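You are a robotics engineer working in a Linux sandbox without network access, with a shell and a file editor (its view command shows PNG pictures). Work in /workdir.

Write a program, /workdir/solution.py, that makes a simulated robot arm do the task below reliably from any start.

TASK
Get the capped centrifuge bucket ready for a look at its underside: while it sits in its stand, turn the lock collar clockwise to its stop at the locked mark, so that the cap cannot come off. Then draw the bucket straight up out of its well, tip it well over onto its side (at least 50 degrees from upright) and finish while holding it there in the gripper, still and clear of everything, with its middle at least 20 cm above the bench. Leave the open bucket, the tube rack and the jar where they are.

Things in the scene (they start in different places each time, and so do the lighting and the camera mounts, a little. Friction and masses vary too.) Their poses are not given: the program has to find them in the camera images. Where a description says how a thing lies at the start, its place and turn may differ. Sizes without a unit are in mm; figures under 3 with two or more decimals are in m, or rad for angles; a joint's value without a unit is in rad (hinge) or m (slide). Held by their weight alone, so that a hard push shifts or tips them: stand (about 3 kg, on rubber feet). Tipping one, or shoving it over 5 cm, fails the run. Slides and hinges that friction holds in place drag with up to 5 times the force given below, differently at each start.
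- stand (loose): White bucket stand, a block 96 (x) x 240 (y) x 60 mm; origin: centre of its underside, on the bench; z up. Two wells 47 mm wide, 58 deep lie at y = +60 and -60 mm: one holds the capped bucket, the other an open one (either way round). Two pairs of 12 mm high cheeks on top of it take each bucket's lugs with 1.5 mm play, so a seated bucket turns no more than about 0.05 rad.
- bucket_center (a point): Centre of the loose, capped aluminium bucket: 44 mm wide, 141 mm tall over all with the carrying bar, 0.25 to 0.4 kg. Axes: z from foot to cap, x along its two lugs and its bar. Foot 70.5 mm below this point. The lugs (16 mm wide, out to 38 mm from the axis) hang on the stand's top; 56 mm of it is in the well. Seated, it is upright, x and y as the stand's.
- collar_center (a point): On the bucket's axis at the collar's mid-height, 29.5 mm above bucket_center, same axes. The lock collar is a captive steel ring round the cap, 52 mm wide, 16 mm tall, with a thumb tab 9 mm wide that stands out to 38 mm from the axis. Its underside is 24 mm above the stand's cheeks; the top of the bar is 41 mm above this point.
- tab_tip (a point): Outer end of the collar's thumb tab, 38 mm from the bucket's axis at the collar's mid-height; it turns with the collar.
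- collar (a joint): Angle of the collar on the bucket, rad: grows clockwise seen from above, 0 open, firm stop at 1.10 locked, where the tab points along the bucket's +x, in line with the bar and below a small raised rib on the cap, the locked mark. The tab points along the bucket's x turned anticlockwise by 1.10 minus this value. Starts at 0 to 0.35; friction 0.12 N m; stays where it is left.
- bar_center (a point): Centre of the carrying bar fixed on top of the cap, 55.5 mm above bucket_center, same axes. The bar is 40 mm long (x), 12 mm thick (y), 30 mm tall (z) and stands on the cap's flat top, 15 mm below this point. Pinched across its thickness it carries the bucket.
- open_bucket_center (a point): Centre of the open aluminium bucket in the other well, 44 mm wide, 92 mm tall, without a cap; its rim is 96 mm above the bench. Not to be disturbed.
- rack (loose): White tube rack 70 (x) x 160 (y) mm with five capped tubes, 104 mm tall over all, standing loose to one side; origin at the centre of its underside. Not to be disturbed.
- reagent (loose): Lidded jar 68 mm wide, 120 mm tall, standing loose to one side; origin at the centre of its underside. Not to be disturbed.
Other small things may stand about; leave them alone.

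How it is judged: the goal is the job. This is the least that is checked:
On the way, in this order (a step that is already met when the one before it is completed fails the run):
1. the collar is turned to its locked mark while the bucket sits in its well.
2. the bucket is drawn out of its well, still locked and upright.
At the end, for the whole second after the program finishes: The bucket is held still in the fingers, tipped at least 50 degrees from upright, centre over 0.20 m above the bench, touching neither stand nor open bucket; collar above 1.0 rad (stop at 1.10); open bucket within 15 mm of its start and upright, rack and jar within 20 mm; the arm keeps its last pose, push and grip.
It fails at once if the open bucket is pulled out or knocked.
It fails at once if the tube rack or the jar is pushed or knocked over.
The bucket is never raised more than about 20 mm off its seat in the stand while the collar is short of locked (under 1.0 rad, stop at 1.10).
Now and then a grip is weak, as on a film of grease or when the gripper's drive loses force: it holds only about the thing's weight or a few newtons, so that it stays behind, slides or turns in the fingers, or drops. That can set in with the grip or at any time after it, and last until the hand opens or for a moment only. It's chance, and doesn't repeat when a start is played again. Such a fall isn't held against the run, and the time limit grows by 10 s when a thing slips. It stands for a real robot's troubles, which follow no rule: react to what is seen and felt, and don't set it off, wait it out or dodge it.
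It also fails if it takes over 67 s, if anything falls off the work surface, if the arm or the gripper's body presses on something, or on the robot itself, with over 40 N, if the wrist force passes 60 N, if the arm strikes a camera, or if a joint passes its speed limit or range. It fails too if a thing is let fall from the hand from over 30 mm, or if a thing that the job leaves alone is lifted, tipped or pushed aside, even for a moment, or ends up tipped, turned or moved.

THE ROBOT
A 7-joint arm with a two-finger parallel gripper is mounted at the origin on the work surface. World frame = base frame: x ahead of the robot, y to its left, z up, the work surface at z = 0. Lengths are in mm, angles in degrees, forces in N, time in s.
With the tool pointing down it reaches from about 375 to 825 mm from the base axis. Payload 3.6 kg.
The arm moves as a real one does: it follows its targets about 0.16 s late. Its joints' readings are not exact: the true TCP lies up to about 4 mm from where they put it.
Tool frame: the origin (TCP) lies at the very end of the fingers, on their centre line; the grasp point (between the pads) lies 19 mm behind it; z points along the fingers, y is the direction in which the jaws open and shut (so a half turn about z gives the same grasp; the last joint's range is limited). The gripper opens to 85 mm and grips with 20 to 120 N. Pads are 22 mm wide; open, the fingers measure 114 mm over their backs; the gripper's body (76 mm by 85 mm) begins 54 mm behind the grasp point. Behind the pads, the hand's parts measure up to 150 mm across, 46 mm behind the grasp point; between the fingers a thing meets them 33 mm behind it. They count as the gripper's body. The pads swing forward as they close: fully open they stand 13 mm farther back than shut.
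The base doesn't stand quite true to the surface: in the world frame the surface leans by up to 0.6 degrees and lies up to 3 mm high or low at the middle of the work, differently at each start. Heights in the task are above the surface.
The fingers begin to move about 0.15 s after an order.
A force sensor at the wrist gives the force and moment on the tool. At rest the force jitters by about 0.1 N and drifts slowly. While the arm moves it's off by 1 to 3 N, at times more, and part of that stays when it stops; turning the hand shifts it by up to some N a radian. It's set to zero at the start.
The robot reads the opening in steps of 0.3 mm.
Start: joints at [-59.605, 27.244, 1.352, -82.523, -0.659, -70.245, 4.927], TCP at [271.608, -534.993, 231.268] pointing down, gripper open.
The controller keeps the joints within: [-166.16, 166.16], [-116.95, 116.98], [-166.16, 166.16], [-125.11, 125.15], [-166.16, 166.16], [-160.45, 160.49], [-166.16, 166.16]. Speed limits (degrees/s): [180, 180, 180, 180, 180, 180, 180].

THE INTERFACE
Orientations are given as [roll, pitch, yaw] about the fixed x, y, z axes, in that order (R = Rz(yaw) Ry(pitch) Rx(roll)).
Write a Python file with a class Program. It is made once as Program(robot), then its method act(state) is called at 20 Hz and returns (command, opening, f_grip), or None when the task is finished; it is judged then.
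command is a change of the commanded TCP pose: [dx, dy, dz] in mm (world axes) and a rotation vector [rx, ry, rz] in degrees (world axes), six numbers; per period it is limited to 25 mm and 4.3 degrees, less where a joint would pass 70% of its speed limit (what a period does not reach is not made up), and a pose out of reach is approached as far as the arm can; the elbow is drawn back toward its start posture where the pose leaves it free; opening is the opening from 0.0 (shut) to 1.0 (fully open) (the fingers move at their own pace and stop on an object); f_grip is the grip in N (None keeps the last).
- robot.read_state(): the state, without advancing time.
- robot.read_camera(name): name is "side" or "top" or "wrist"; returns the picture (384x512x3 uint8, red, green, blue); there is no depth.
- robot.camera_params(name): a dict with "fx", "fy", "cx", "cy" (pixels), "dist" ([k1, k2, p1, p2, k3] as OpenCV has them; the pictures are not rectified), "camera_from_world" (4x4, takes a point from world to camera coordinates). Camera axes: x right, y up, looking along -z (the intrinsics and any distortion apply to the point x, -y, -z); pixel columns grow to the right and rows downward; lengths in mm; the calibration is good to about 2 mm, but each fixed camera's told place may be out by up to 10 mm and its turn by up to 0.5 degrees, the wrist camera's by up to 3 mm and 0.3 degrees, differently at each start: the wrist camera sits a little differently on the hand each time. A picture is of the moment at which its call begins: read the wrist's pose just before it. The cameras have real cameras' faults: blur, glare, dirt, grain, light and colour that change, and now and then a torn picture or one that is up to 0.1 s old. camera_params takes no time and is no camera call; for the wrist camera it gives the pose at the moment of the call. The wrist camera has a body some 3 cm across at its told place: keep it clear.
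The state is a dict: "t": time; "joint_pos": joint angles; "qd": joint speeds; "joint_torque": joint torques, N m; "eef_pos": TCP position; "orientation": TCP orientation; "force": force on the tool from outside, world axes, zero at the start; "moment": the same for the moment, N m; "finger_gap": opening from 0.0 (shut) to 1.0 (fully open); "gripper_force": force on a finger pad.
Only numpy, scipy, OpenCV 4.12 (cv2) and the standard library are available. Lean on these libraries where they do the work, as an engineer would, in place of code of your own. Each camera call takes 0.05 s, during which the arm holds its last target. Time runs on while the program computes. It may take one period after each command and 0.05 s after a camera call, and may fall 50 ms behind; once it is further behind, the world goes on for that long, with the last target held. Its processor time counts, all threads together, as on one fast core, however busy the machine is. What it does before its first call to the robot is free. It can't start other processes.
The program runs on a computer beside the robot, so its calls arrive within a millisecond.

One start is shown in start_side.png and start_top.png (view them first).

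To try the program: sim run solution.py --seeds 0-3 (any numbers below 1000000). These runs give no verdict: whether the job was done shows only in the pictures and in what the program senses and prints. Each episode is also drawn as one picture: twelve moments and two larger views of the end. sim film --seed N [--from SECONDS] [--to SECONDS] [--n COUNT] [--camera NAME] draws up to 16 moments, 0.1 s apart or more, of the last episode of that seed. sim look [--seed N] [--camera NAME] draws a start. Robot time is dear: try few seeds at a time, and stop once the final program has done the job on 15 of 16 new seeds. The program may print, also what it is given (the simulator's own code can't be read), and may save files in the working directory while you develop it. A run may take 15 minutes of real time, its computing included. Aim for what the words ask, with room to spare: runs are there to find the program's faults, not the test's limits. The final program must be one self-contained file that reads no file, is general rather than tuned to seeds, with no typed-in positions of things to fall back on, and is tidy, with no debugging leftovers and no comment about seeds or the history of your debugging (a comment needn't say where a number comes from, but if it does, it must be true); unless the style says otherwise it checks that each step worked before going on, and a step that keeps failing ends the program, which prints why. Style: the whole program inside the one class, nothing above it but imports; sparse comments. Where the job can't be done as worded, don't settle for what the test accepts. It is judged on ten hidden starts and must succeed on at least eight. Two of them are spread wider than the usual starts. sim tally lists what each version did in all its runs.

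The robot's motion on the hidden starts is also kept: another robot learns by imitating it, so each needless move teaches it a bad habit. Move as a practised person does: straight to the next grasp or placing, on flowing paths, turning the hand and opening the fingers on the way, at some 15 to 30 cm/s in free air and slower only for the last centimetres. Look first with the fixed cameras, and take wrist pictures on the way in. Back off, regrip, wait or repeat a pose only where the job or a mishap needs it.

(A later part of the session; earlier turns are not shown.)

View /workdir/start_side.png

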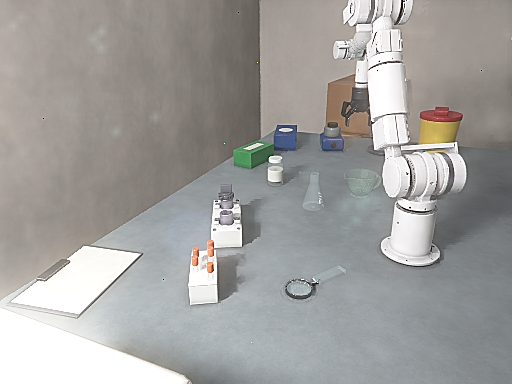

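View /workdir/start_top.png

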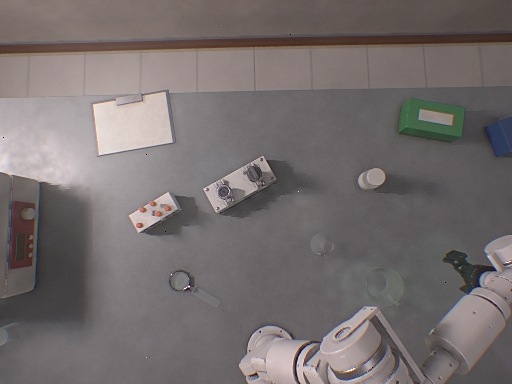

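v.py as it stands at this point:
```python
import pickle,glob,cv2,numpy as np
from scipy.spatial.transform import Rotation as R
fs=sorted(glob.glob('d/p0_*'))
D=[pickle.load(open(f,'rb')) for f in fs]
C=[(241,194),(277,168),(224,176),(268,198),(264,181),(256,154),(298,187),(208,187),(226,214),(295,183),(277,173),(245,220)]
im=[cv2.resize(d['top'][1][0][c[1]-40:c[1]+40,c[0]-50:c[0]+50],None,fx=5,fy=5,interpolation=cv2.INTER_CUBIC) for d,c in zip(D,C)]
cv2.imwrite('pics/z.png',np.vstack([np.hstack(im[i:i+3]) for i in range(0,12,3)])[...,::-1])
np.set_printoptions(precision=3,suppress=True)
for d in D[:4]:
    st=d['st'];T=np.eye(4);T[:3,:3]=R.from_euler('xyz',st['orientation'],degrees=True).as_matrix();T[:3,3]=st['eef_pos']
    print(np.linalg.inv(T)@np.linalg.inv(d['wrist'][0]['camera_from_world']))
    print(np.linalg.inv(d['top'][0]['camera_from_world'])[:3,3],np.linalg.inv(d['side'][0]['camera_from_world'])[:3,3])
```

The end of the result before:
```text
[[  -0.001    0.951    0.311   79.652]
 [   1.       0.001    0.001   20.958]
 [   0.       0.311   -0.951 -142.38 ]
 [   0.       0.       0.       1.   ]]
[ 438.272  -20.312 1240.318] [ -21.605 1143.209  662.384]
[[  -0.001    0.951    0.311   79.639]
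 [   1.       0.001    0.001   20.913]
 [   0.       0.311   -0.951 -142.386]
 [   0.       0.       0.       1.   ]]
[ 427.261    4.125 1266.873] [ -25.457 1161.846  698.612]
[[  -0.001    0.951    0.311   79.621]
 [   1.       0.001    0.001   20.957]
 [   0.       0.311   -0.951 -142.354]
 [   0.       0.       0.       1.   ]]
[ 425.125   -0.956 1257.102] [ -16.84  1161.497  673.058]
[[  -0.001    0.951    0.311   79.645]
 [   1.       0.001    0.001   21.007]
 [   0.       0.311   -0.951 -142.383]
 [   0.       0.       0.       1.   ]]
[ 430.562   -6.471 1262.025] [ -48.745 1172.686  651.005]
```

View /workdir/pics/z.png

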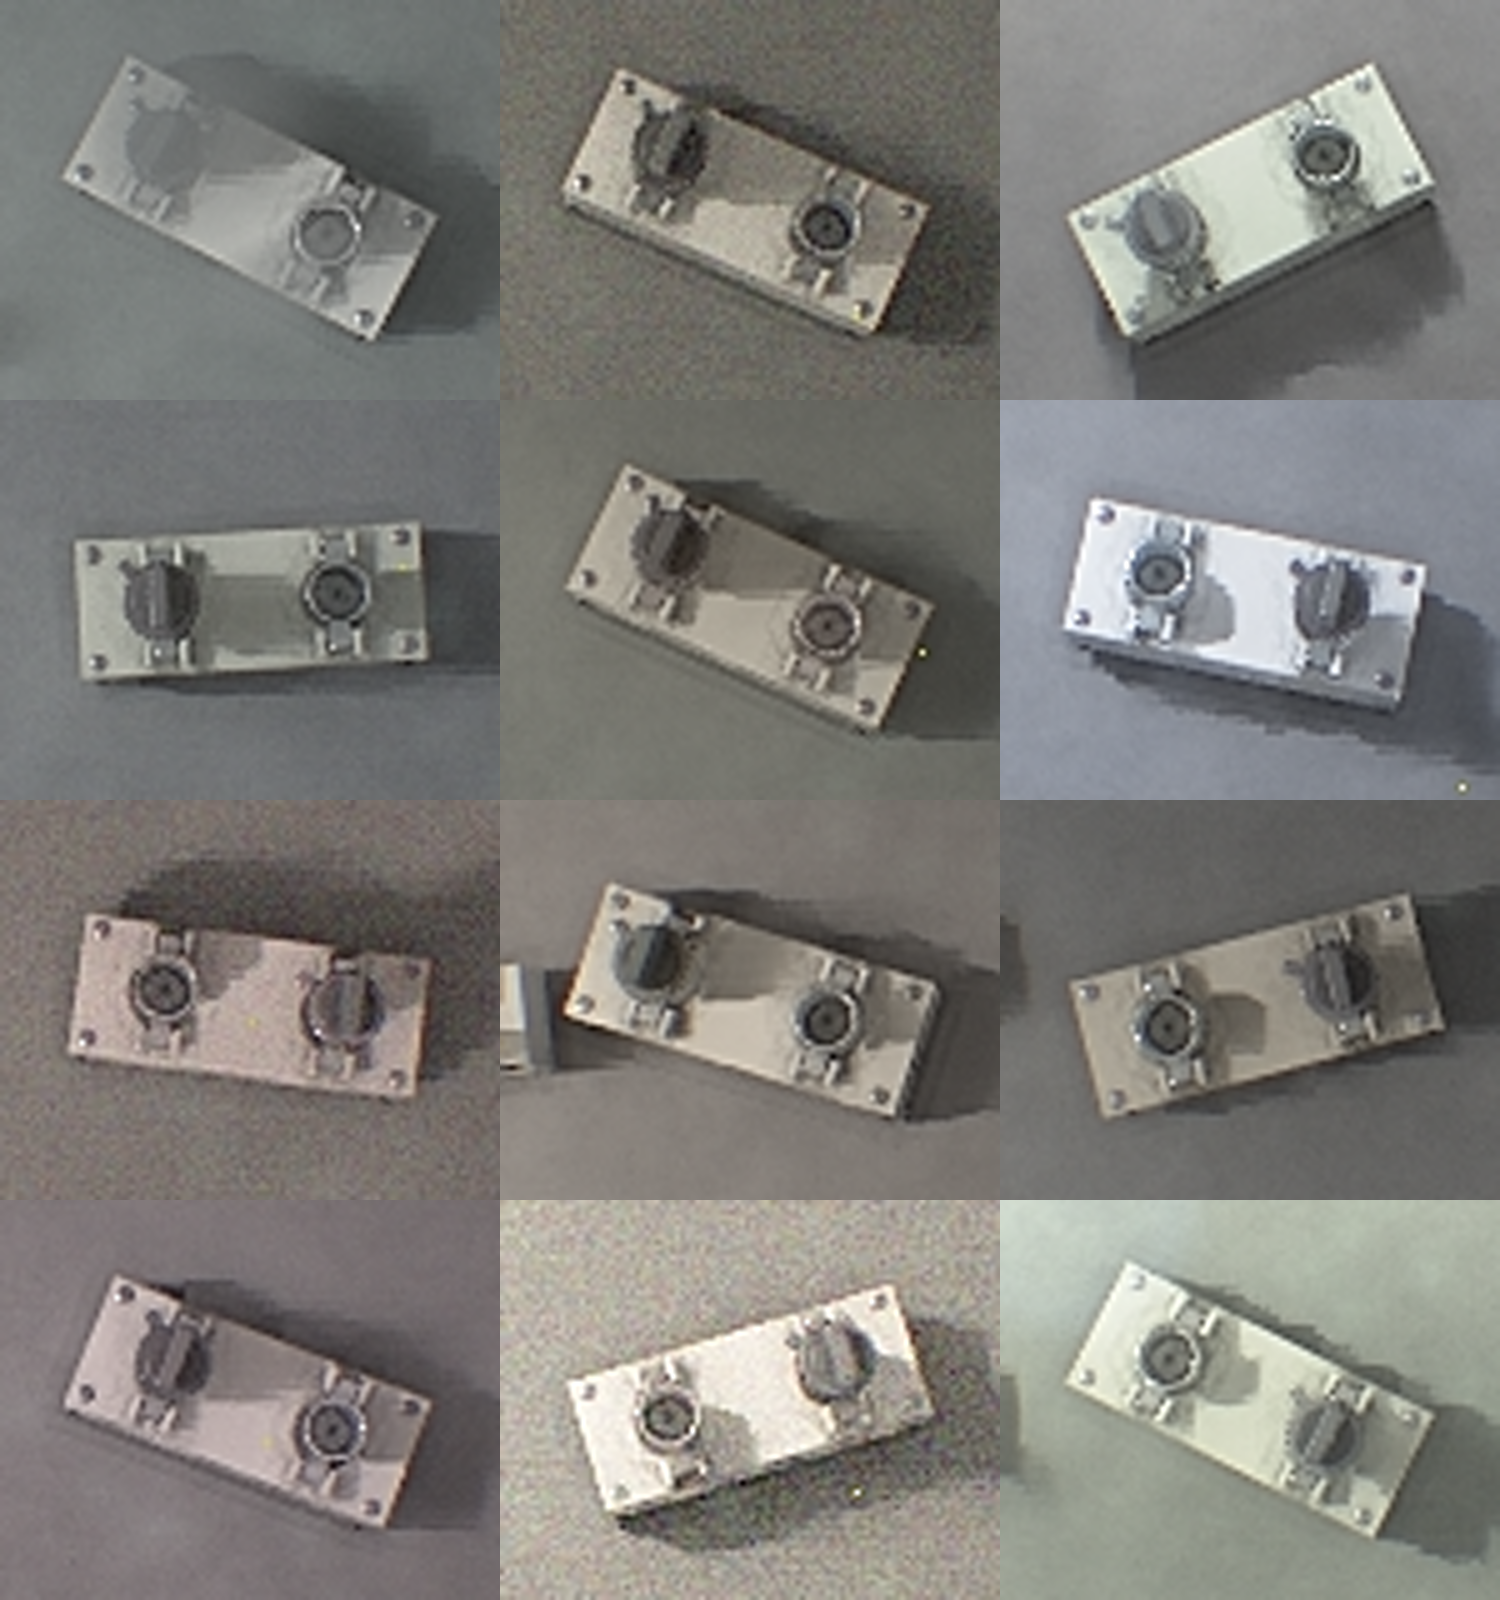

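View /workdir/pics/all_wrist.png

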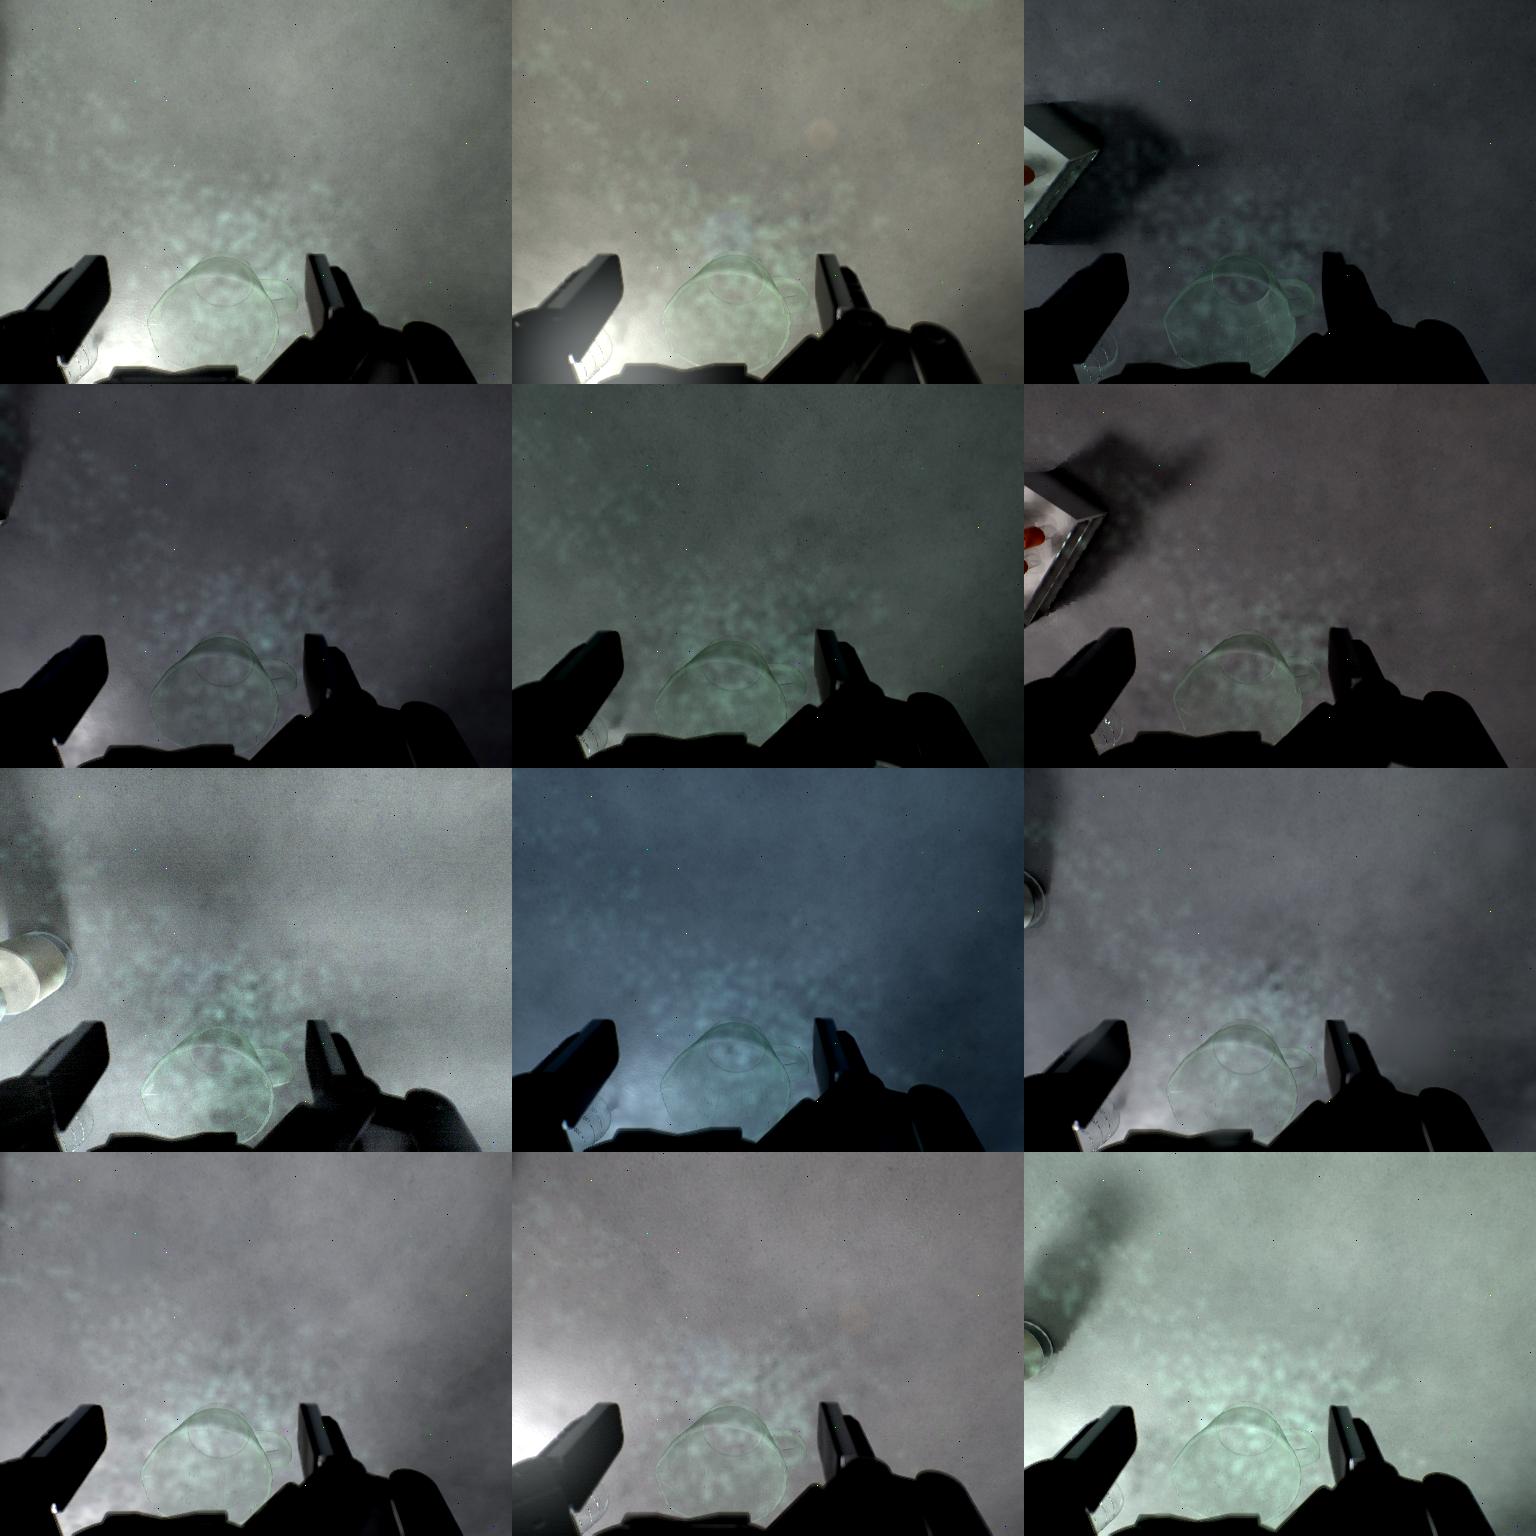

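```bash
cd /workdir; cat > base.py <<'E'
import numpy as np, cv2, pickle, time
from scipy.spatial.transform import Rotation as Rot
def project(cam,P):
    P=np.asarray(P,float);T=cam['camera_from_world']
    q=P@T[:3,:3].T+T[:3,3]
    z=np.maximum(-q[...,2],1);x=q[...,0]/z;y=-q[...,1]/z
    k1,k2,p1,p2,k3=cam['dist'];r=np.minimum(x*x+y*y,2);g=1+r*(k1+r*(k2+r*k3))
    return np.stack([cam['fx']*(x*g+2*p1*x*y+p2*(r+2*x*x))+cam['cx'],cam['fy']*(y*g+p1*(r+2*y*y)+2*p2*x*y)+cam['cy']],-1)
def sample(img,cam,P):
    return cv2.remap(img,project(cam,P).astype(np.float32),None,cv2.INTER_LINEAR,borderMode=cv2.BORDER_REPLICATE)
def find_stand(img,cam):
    g=np.log(cv2.GaussianBlur(img.astype(np.float32).mean(2),(0,0),0.7)+10)
    n,s=281,4.0
    u=(np.arange(n)-n//2)*s
    X,Y=np.meshgrid(u+600,u)
    flat=sample(g,cam,np.stack([X,Y,0*X+60],-1))
    rad=np.hypot(X,Y);ok=((rad>330)&(rad<870)&(X>200)).astype(np.uint8)
    out=[]
    for a in np.arange(-90,90,3.):
        M=cv2.getRotationMatrix2D((n//2,n//2),a,1)
        f=cv2.warpAffine(flat,M,(n,n),borderMode=cv2.BORDER_REPLICATE)
        gx=cv2.blur(np.clip(cv2.Sobel(f,-1,1,0)*2,-1,1),(1,57));gy=cv2.blur(np.clip(cv2.Sobel(f,-1,0,1)*2,-1,1),(21,1))
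        S=np.array([np.roll(gx,12,1),-np.roll(gx,-12,1),np.roll(gy,30,0),-np.roll(gy,-30,0)])
        sc=(S.mean(0)+S.min(0))/2*cv2.warpAffine(ok,M,(n,n))
        _,v,_,loc=cv2.minMaxLoc(sc)
        p=(cv2.invertAffineTransform(M)@[*loc,1]-n//2)*s+[600,0]
        out.append((v,*p,a))
    return sorted(out,reverse=True)
E
cat > t1.py <<'E'
from base import *
import glob
np.set_printoptions(precision=2,suppress=True)
for f in sorted(glob.glob('d/p0_*')):
    d=pickle.load(open(f,'rb'));t=time.process_time()
    o=np.array(find_stand(d['top'][1][0],d['top'][0]))
    far=o[np.hypot(*(o[:,1:3]-o[0,1:3]).T)>40]
    print(o[0],far[0],time.process_time()-t,project(d['top'][0],[*o[0,1:3],60]))
E
python3 t1.py
cat base.py > probe1.py; cat >> probe1.py <<'E'
class Program:
    def __init__(s,r):
        s.r=r;s.st=r.read_state();s.g=s.run()
        s.p=s.st['eef_pos'].copy();s.R=Rot.from_euler('xyz',s.st['orientation'],degrees=True);s.log=[]
    def act(s,st):
        s.st=st;return next(s.g,None)
    def go(s,p,yaw,n):
        R=Rot.from_euler('xyz',[180,0,yaw],degrees=True);rv=(R*s.R.inv()).as_rotvec(degrees=True);d=np.array(p)-s.p
        u=np.linspace(0,1,n+1);u=np.diff(u*u*(3-2*u))
        for k in u: yield np.r_[d*k,rv*k],1,40
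        s.p=np.array(p);s.R=R
        for k in range(8): yield np.zeros(6),1,40
        print(s.st['eef_pos']-s.p,s.st['orientation'],s.st['force'],s.st['moment'],s.st['joint_pos'])
        s.log.append((s.r.read_state(),s.r.camera_params('wrist'),s.r.read_camera('wrist')))
    def run(s):
        np.set_printoptions(precision=2,suppress=True,linewidth=200)
        v,x,y,a=find_stand(s.r.read_camera('top'),s.r.camera_params('top'))[0]
        e=np.array([-np.sin(np.radians(a)),np.cos(np.radians(a)),0]);c=np.array([x,y,0])
        yield from s.go(c+[-40,-100,240],a+20,50)
        yield from s.go(c-60*e+[0,0,190],a+45,20)
        yield from s.go(c-60*e+[0,0,160],a,20)
        yield from s.go(c+60*e+[0,0,190],a+45,20)
        yield from s.go(c+60*e+[0,0,150],a,20)
        pickle.dump(((x,y,a),s.log),open('d/p1_%d.pkl'%int(time.time()*1000),'wb'))
E
sim run probe1.py --seeds 4-6
cat > v.py <<'E'
from base import *
import glob
D=[pickle.load(open(f,'rb')) for f in sorted(glob.glob('d/p1_*'))]
cv2.imwrite('pics/z.png',np.hstack([np.vstack([l[2] for l in d[1]]) for d in D])[...,::-1])
E
python3 v.py
```

View /workdir/pics/z.png

```text
[  0.9  553.65  63.71 -30.  ] [   0.28  633.7  -439.95   72.  ] 0.20580139900000005 [239.75 192.72]
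[  0.97 643.82 -58.92 -24.  ] [   0.25  510.74 -403.88   87.  ] 0.07597276900000005 [275.42 167.79]
[  0.96 606.11 137.79  27.  ] [  0.29 543.89 515.12  -9.  ] 0.07532938899999997 [223.87 175.4 ]
[  0.98 512.48  -9.2    6.  ] [   0.26  635.86 -440.68   66.  ] 0.07408967799999999 [267.58 197.51]
[  0.98 597.97   5.28 -24.  ] [  0.24 459.63 480.71  75.  ] 0.07313961800000013 [264.07 179.63]
[  0.99 676.25  12.42 -12.  ] [   0.27  594.69 -505.95   78.  ] 0.0752087990000001 [254.74 153.46]
[   0.96  569.45 -137.56   -6.  ] [   0.29  527.6  -372.61  -72.  ] 0.074641768 [297.47 188.21]
[  0.97 562.62 200.51 -15.  ] [  0.26 561.12 407.83  15.  ] 0.07292614800000008 [207.74 186.9 ]
[  0.99 467.45  92.86  15.  ] [  0.42 453.94 155.06   9.  ] 0.07180880700000003 [227.53 214.2 ]
[   0.99  560.16 -126.1   -21.  ] [   0.26  624.63 -462.88   54.  ] 0.07341382800000007 [294.58 183.55]
[  0.9  632.02 -57.68  15.  ] [  0.26 706.14 -53.2  -84.  ] 0.07448230800000011 [276.9  172.33]
[  0.97 446.68  69.14 -27.  ] [  0.23 469.28 154.56 -12.  ] 0.0756123689999999 [245.08 219.67]
seed 4: ran (10.17 s, 0.07 s of it while the program computed)
  peaks (forces smoothed over 0.04 s; joint_speed as a share of its limit): {'wrist_N': 1.17, 'joint_speed': 0.33}
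  printed:
    [-0.33 -0.22  2.64] [179.71  -0.19  -3.96] [ 2.59 -1.25  0.  ] [-0.03 -0.08  0.02] [-14.57  21.14  13.44 -90.13  -5.47 -69.17   3.91]
    [-1.3   0.58  2.21] [179.75  -0.03  21.12] [ 3.79 -0.75 -0.06] [-0.02 -0.11  0.04] [ -8.68  24.65  11.96 -92.68  -5.82 -63.15 -16.26]
    [-0.78 -0.58  2.53] [179.74  -0.12 -24.06] [ 1.58 -1.34 -0.07] [-0.03 -0.05  0.02] [  0.21  28.34  -0.72 -91.93   0.07 -59.73  23.63]
    [-0.11  1.08  2.61] [179.69  -0.21  21.2 ] [ 3.88 -0.98 -0.22] [-0.02 -0.12  0.05] [  3.7   30.27   9.67 -83.37  -5.59 -66.57  -6.9 ]
    [ 0.09 -1.12  3.05] [179.79  -0.16 -24.19] [ 1.75 -1.19  0.01] [-0.04 -0.05  0.02] [ 10.84  34.25  -1.75 -83.38   0.81 -62.37  33.23]
seed 5: ran (10.19 s, 0.09 s of it while the program computed)
  peaks (forces smoothed over 0.04 s; joint_speed as a share of its limit): {'wrist_N': 1.43, 'joint_speed': 0.33}
  printed:
    [-4.83 -4.71  0.48] [179.62   0.03   7.51] [-1.38 -2.32 -0.16] [-0.15  0.08  0.1 ] [-14.16  29.22  16.19 -77.96  -8.54 -73.95  -5.05]
    [-5.29 -1.78 -0.32] [179.81   0.12  32.76] [-1.49 -2.98  0.36] [-0.19  0.09  0.13] [ -9.27  33.84  15.18 -77.85  -9.19 -69.49 -26.07]
    [-4.33 -1.89  0.34] [179.75   0.   -12.31] [-1.35 -1.43  0.03] [-0.09  0.08  0.07] [ -1.4   37.05   2.22 -76.78  -1.73 -66.25  13.41]
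    [-3.75 -2.13  0.48] [179.68  -0.08  32.76] [-1.21 -3.64 -0.33] [-0.21  0.08  0.15] [  2.93  37.3   12.04 -71.43  -7.93 -71.86 -17.72]
    [-3.86 -1.29  0.72] [179.8   -0.04 -12.35] [-1.3  -1.04  0.03] [-0.06  0.09  0.08] [  9.29  40.82   0.79 -71.45  -0.77 -67.77  22.55]
seed 6: ran (10.18 s, 0.08 s of it while the program computed)
  peaks (forces smoothed over 0.04 s; joint_speed as a share of its limit): {'wrist_N': 1.23, 'joint_speed': 0.33}
  printed:
    [0.28 0.35 0.24] [179.88   0.06  13.98] [-4.56 -1.36 -0.01] [-0.05  0.13 -0.13] [-29.2   22.95  13.77 -87.76  -5.81 -69.98 -28.45]
    [-0.19  1.2  -0.25] [179.96   0.13  39.05] [-4.97 -2.86 -0.18] [-0.08  0.14 -0.18] [-23.38  27.1   12.65 -89.14  -6.48 -64.52 -48.3 ]
    [0.27 0.88 0.15] [179.92   0.06  -6.03] [-3.43 -0.3   0.2 ] [-0.01  0.11 -0.08] [-14.7   30.62  -0.11 -88.37  -0.04 -61.06  -8.72]
    [ 0.75  0.59 -0.34] [179.89   0.08  39.06] [-4.8  -2.66  0.24] [-0.08  0.14 -0.18] [ -9.03  26.04   8.58 -90.82  -4.34 -63.46 -38.4 ]
    [0.41 0.8  1.35] [179.92  -0.03  -6.08] [-3.45 -0.41  0.28] [-0.02  0.11 -0.08] [ -1.09  30.07  -2.91 -91.07   1.61 -58.87   1.66]
seed 4 drawn, picture: /workdir/pics/film_15_4.png
seed 5 drawn, picture: /workdir/pics/film_15_5.png
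seed 6 drawn, picture: /workdir/pics/film_15_6.png
3 run
```

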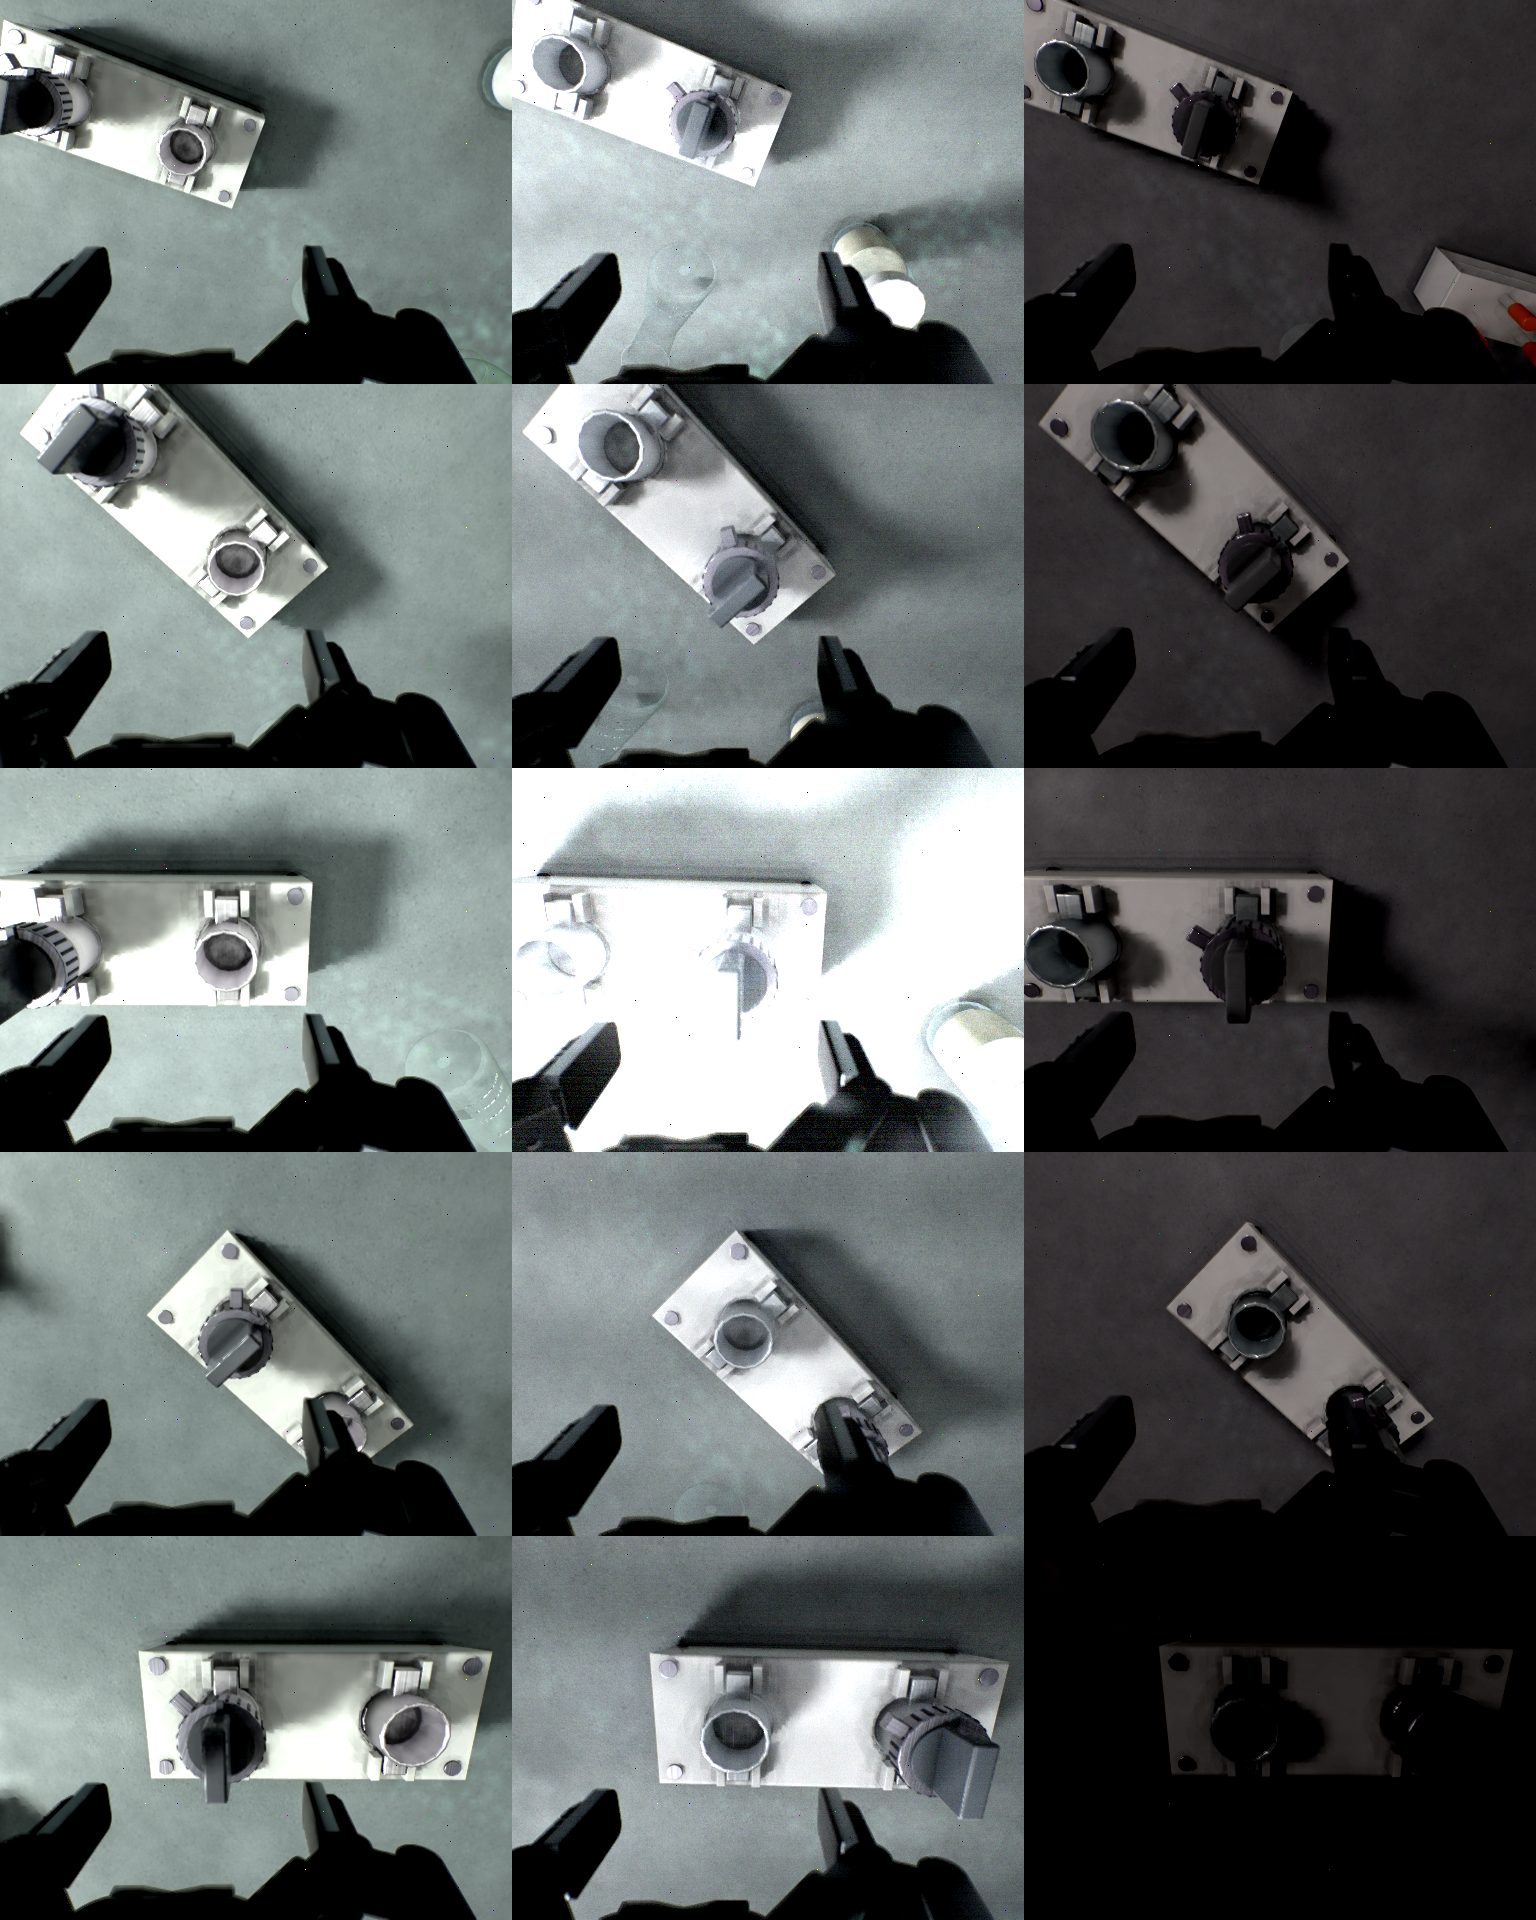

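```bash
cd /workdir; cat > t2.py <<'E'
from base import *
import glob
from scipy.optimize import least_squares
np.set_printoptions(precision=2,suppress=True)
def place(pose,P):
    c,s=np.cos(np.radians(pose[3])),np.sin(np.radians(pose[3]))
    return P@np.array([[c,s,0],[-s,c,0],[0,0,1]])+pose[:3]
P=[];N=[];K=[]
for sg in (1,-1):
    for y in np.arange(-115,116,5):P.append([48*sg,y,60]);N.append([sg,0,0]);K.append(0)
    for x in np.arange(-44,45,4):P.append([x,120*sg,60]);N.append([0,sg,0]);K.append(0)
    for s2 in (1,-1):
        for a in np.arange(16)*np.pi/8:
            n=np.array([np.cos(a),np.sin(a),0]);P.append([36*sg,108*s2,61.5]+6*n);N.append(-n);K.append(1)
P=np.array(P,float);N=np.array(N,float);K=np.array(K)
def fit(img,cam,pose):
    g=np.log(cv2.GaussianBlur(img.astype(np.float32).mean(2),(0,0),0.8)+10)
    g=np.sqrt(np.exp(g))
    eye=np.linalg.inv(cam['camera_from_world'])[:3,3]
    pose=np.array(pose,float)
    for reach in (18,9,4,2.5):
        u=np.linspace(-reach,reach,41)
        W=place(pose,P);n=place(pose,P+N)-W
        d=-np.gradient(sample(g,cam,W[:,None]+u[:,None]*n[:,None]),u,axis=1)
        k=d.argmax(1);v=d.max(1);px=project(cam,W)
        ok=(k>0)&(k<40)&(v>0.15)&(px>4).all(1)&(px<[508,380]).all(1)&((K==1)|(((eye-W)*n).sum(1)<0)|(reach>5))
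        tgt=project(cam,W+u[k,None]*n)[ok];t=(project(cam,W+np.cross(n,[0,0,1]))-px)[ok];m=np.c_[t[:,1],-t[:,0]]/np.hypot(*t.T)[:,None]
        p0=pose.copy()
        r=least_squares(lambda q:np.r_[((project(cam,place(q,P[ok]))-tgt)*m).sum(1),(q-p0)*0.05],pose,loss='cauchy',f_scale=reach/5,max_nfev=12)
        pose=r.x
    return pose,(abs(r.fun)<1).sum(),np.median(abs(r.fun))
rows=[]
for f in sorted(glob.glob('d/p1_*')):
    (x,y,a),L=pickle.load(open(f,'rb'));print(x,y,a);col=[]
    for st,cam,img in L:
        t=time.process_time();o=fit(img,cam,[x,y,0,a]);print(o,time.process_time()-t)
        X,Y=np.meshgrid(np.arange(60,-60,-.5),np.arange(130,-130,-.5),indexing='ij')
        im=sample(img,cam,place(o[0],np.stack([X,Y,0*X+60],-1)))
        im=(255*(im/im.max())**.7).astype(np.uint8)
        for p in P: im[int(round((60-p[0])*2)),int(round((130-p[1])*2))]=[255,0,0]
        col.append(im)
    rows.append(np.vstack(col))
cv2.imwrite('pics/z.png',np.hstack(rows)[...,::-1])
E
python3 t2.py
```

View /workdir/pics/z.png

```text
597.9727647417328 5.281128402873719 -24.0
(array([605.59,  -0.58,   9.41, -24.47]), np.int64(91), np.float64(0.19406379719531855)) 0.021922949000000025
(array([601.97,   0.21,   1.21, -24.45]), np.int64(96), np.float64(0.25647992242377804)) 0.020262456999999956
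(array([607.11,   0.06,   9.81, -24.67]), np.int64(81), np.float64(0.40200920317753286)) 0.017977106999999992
(array([602.42,   0.49,   1.77, -24.48]), np.int64(87), np.float64(0.32978304136331243)) 0.018972088000000054
(array([602.8 ,   0.51,   1.33, -24.53]), np.int64(101), np.float64(0.45278161780327575)) 0.02207892900000008
569.4536648166362 -137.56060993927576 -6.0
(array([ 571.06, -138.74,    3.74,   -7.55]), np.int64(89), np.float64(0.2286824220264363)) 0.01972765700000001
(array([ 571.99, -138.75,    5.13,   -7.63]), np.int64(96), np.float64(0.25886028171630276)) 0.01872858700000002
(array([ 573.1 , -144.13,  -25.85,   -6.96]), np.int64(28), np.float64(0.27564518613581884)) 0.01933428699999995
(array([ 571.78, -138.37,    5.28,   -7.59]), np.int64(95), np.float64(0.2826192550707486)) 0.0196035670000001
(array([ 571.5 , -137.96,    4.46,   -7.63]), np.int64(84), np.float64(0.4430925310752203)) 0.02320074899999991
676.2481545957312 12.418491081667753 -12.0
(array([681.61,   9.83,  -0.51, -13.15]), np.int64(79), np.float64(0.3561774541635496)) 0.018702857000000073
(array([680.99,  11.32,  -1.34, -12.83]), np.int64(92), np.float64(0.346633721731742)) 0.017627266999999947
(array([683.21,  10.06,   2.23, -12.69]), np.int64(75), np.float64(0.44705449119135526)) 0.021688538000000035
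(array([680.24,  11.63,  -0.9 , -12.71]), np.int64(91), np.float64(0.336845239514219)) 0.01802046699999993
(array([681.2 ,  10.28,  -1.36, -12.45]), np.int64(79), np.float64(0.44861629137438774)) 0.017550557000000078
```

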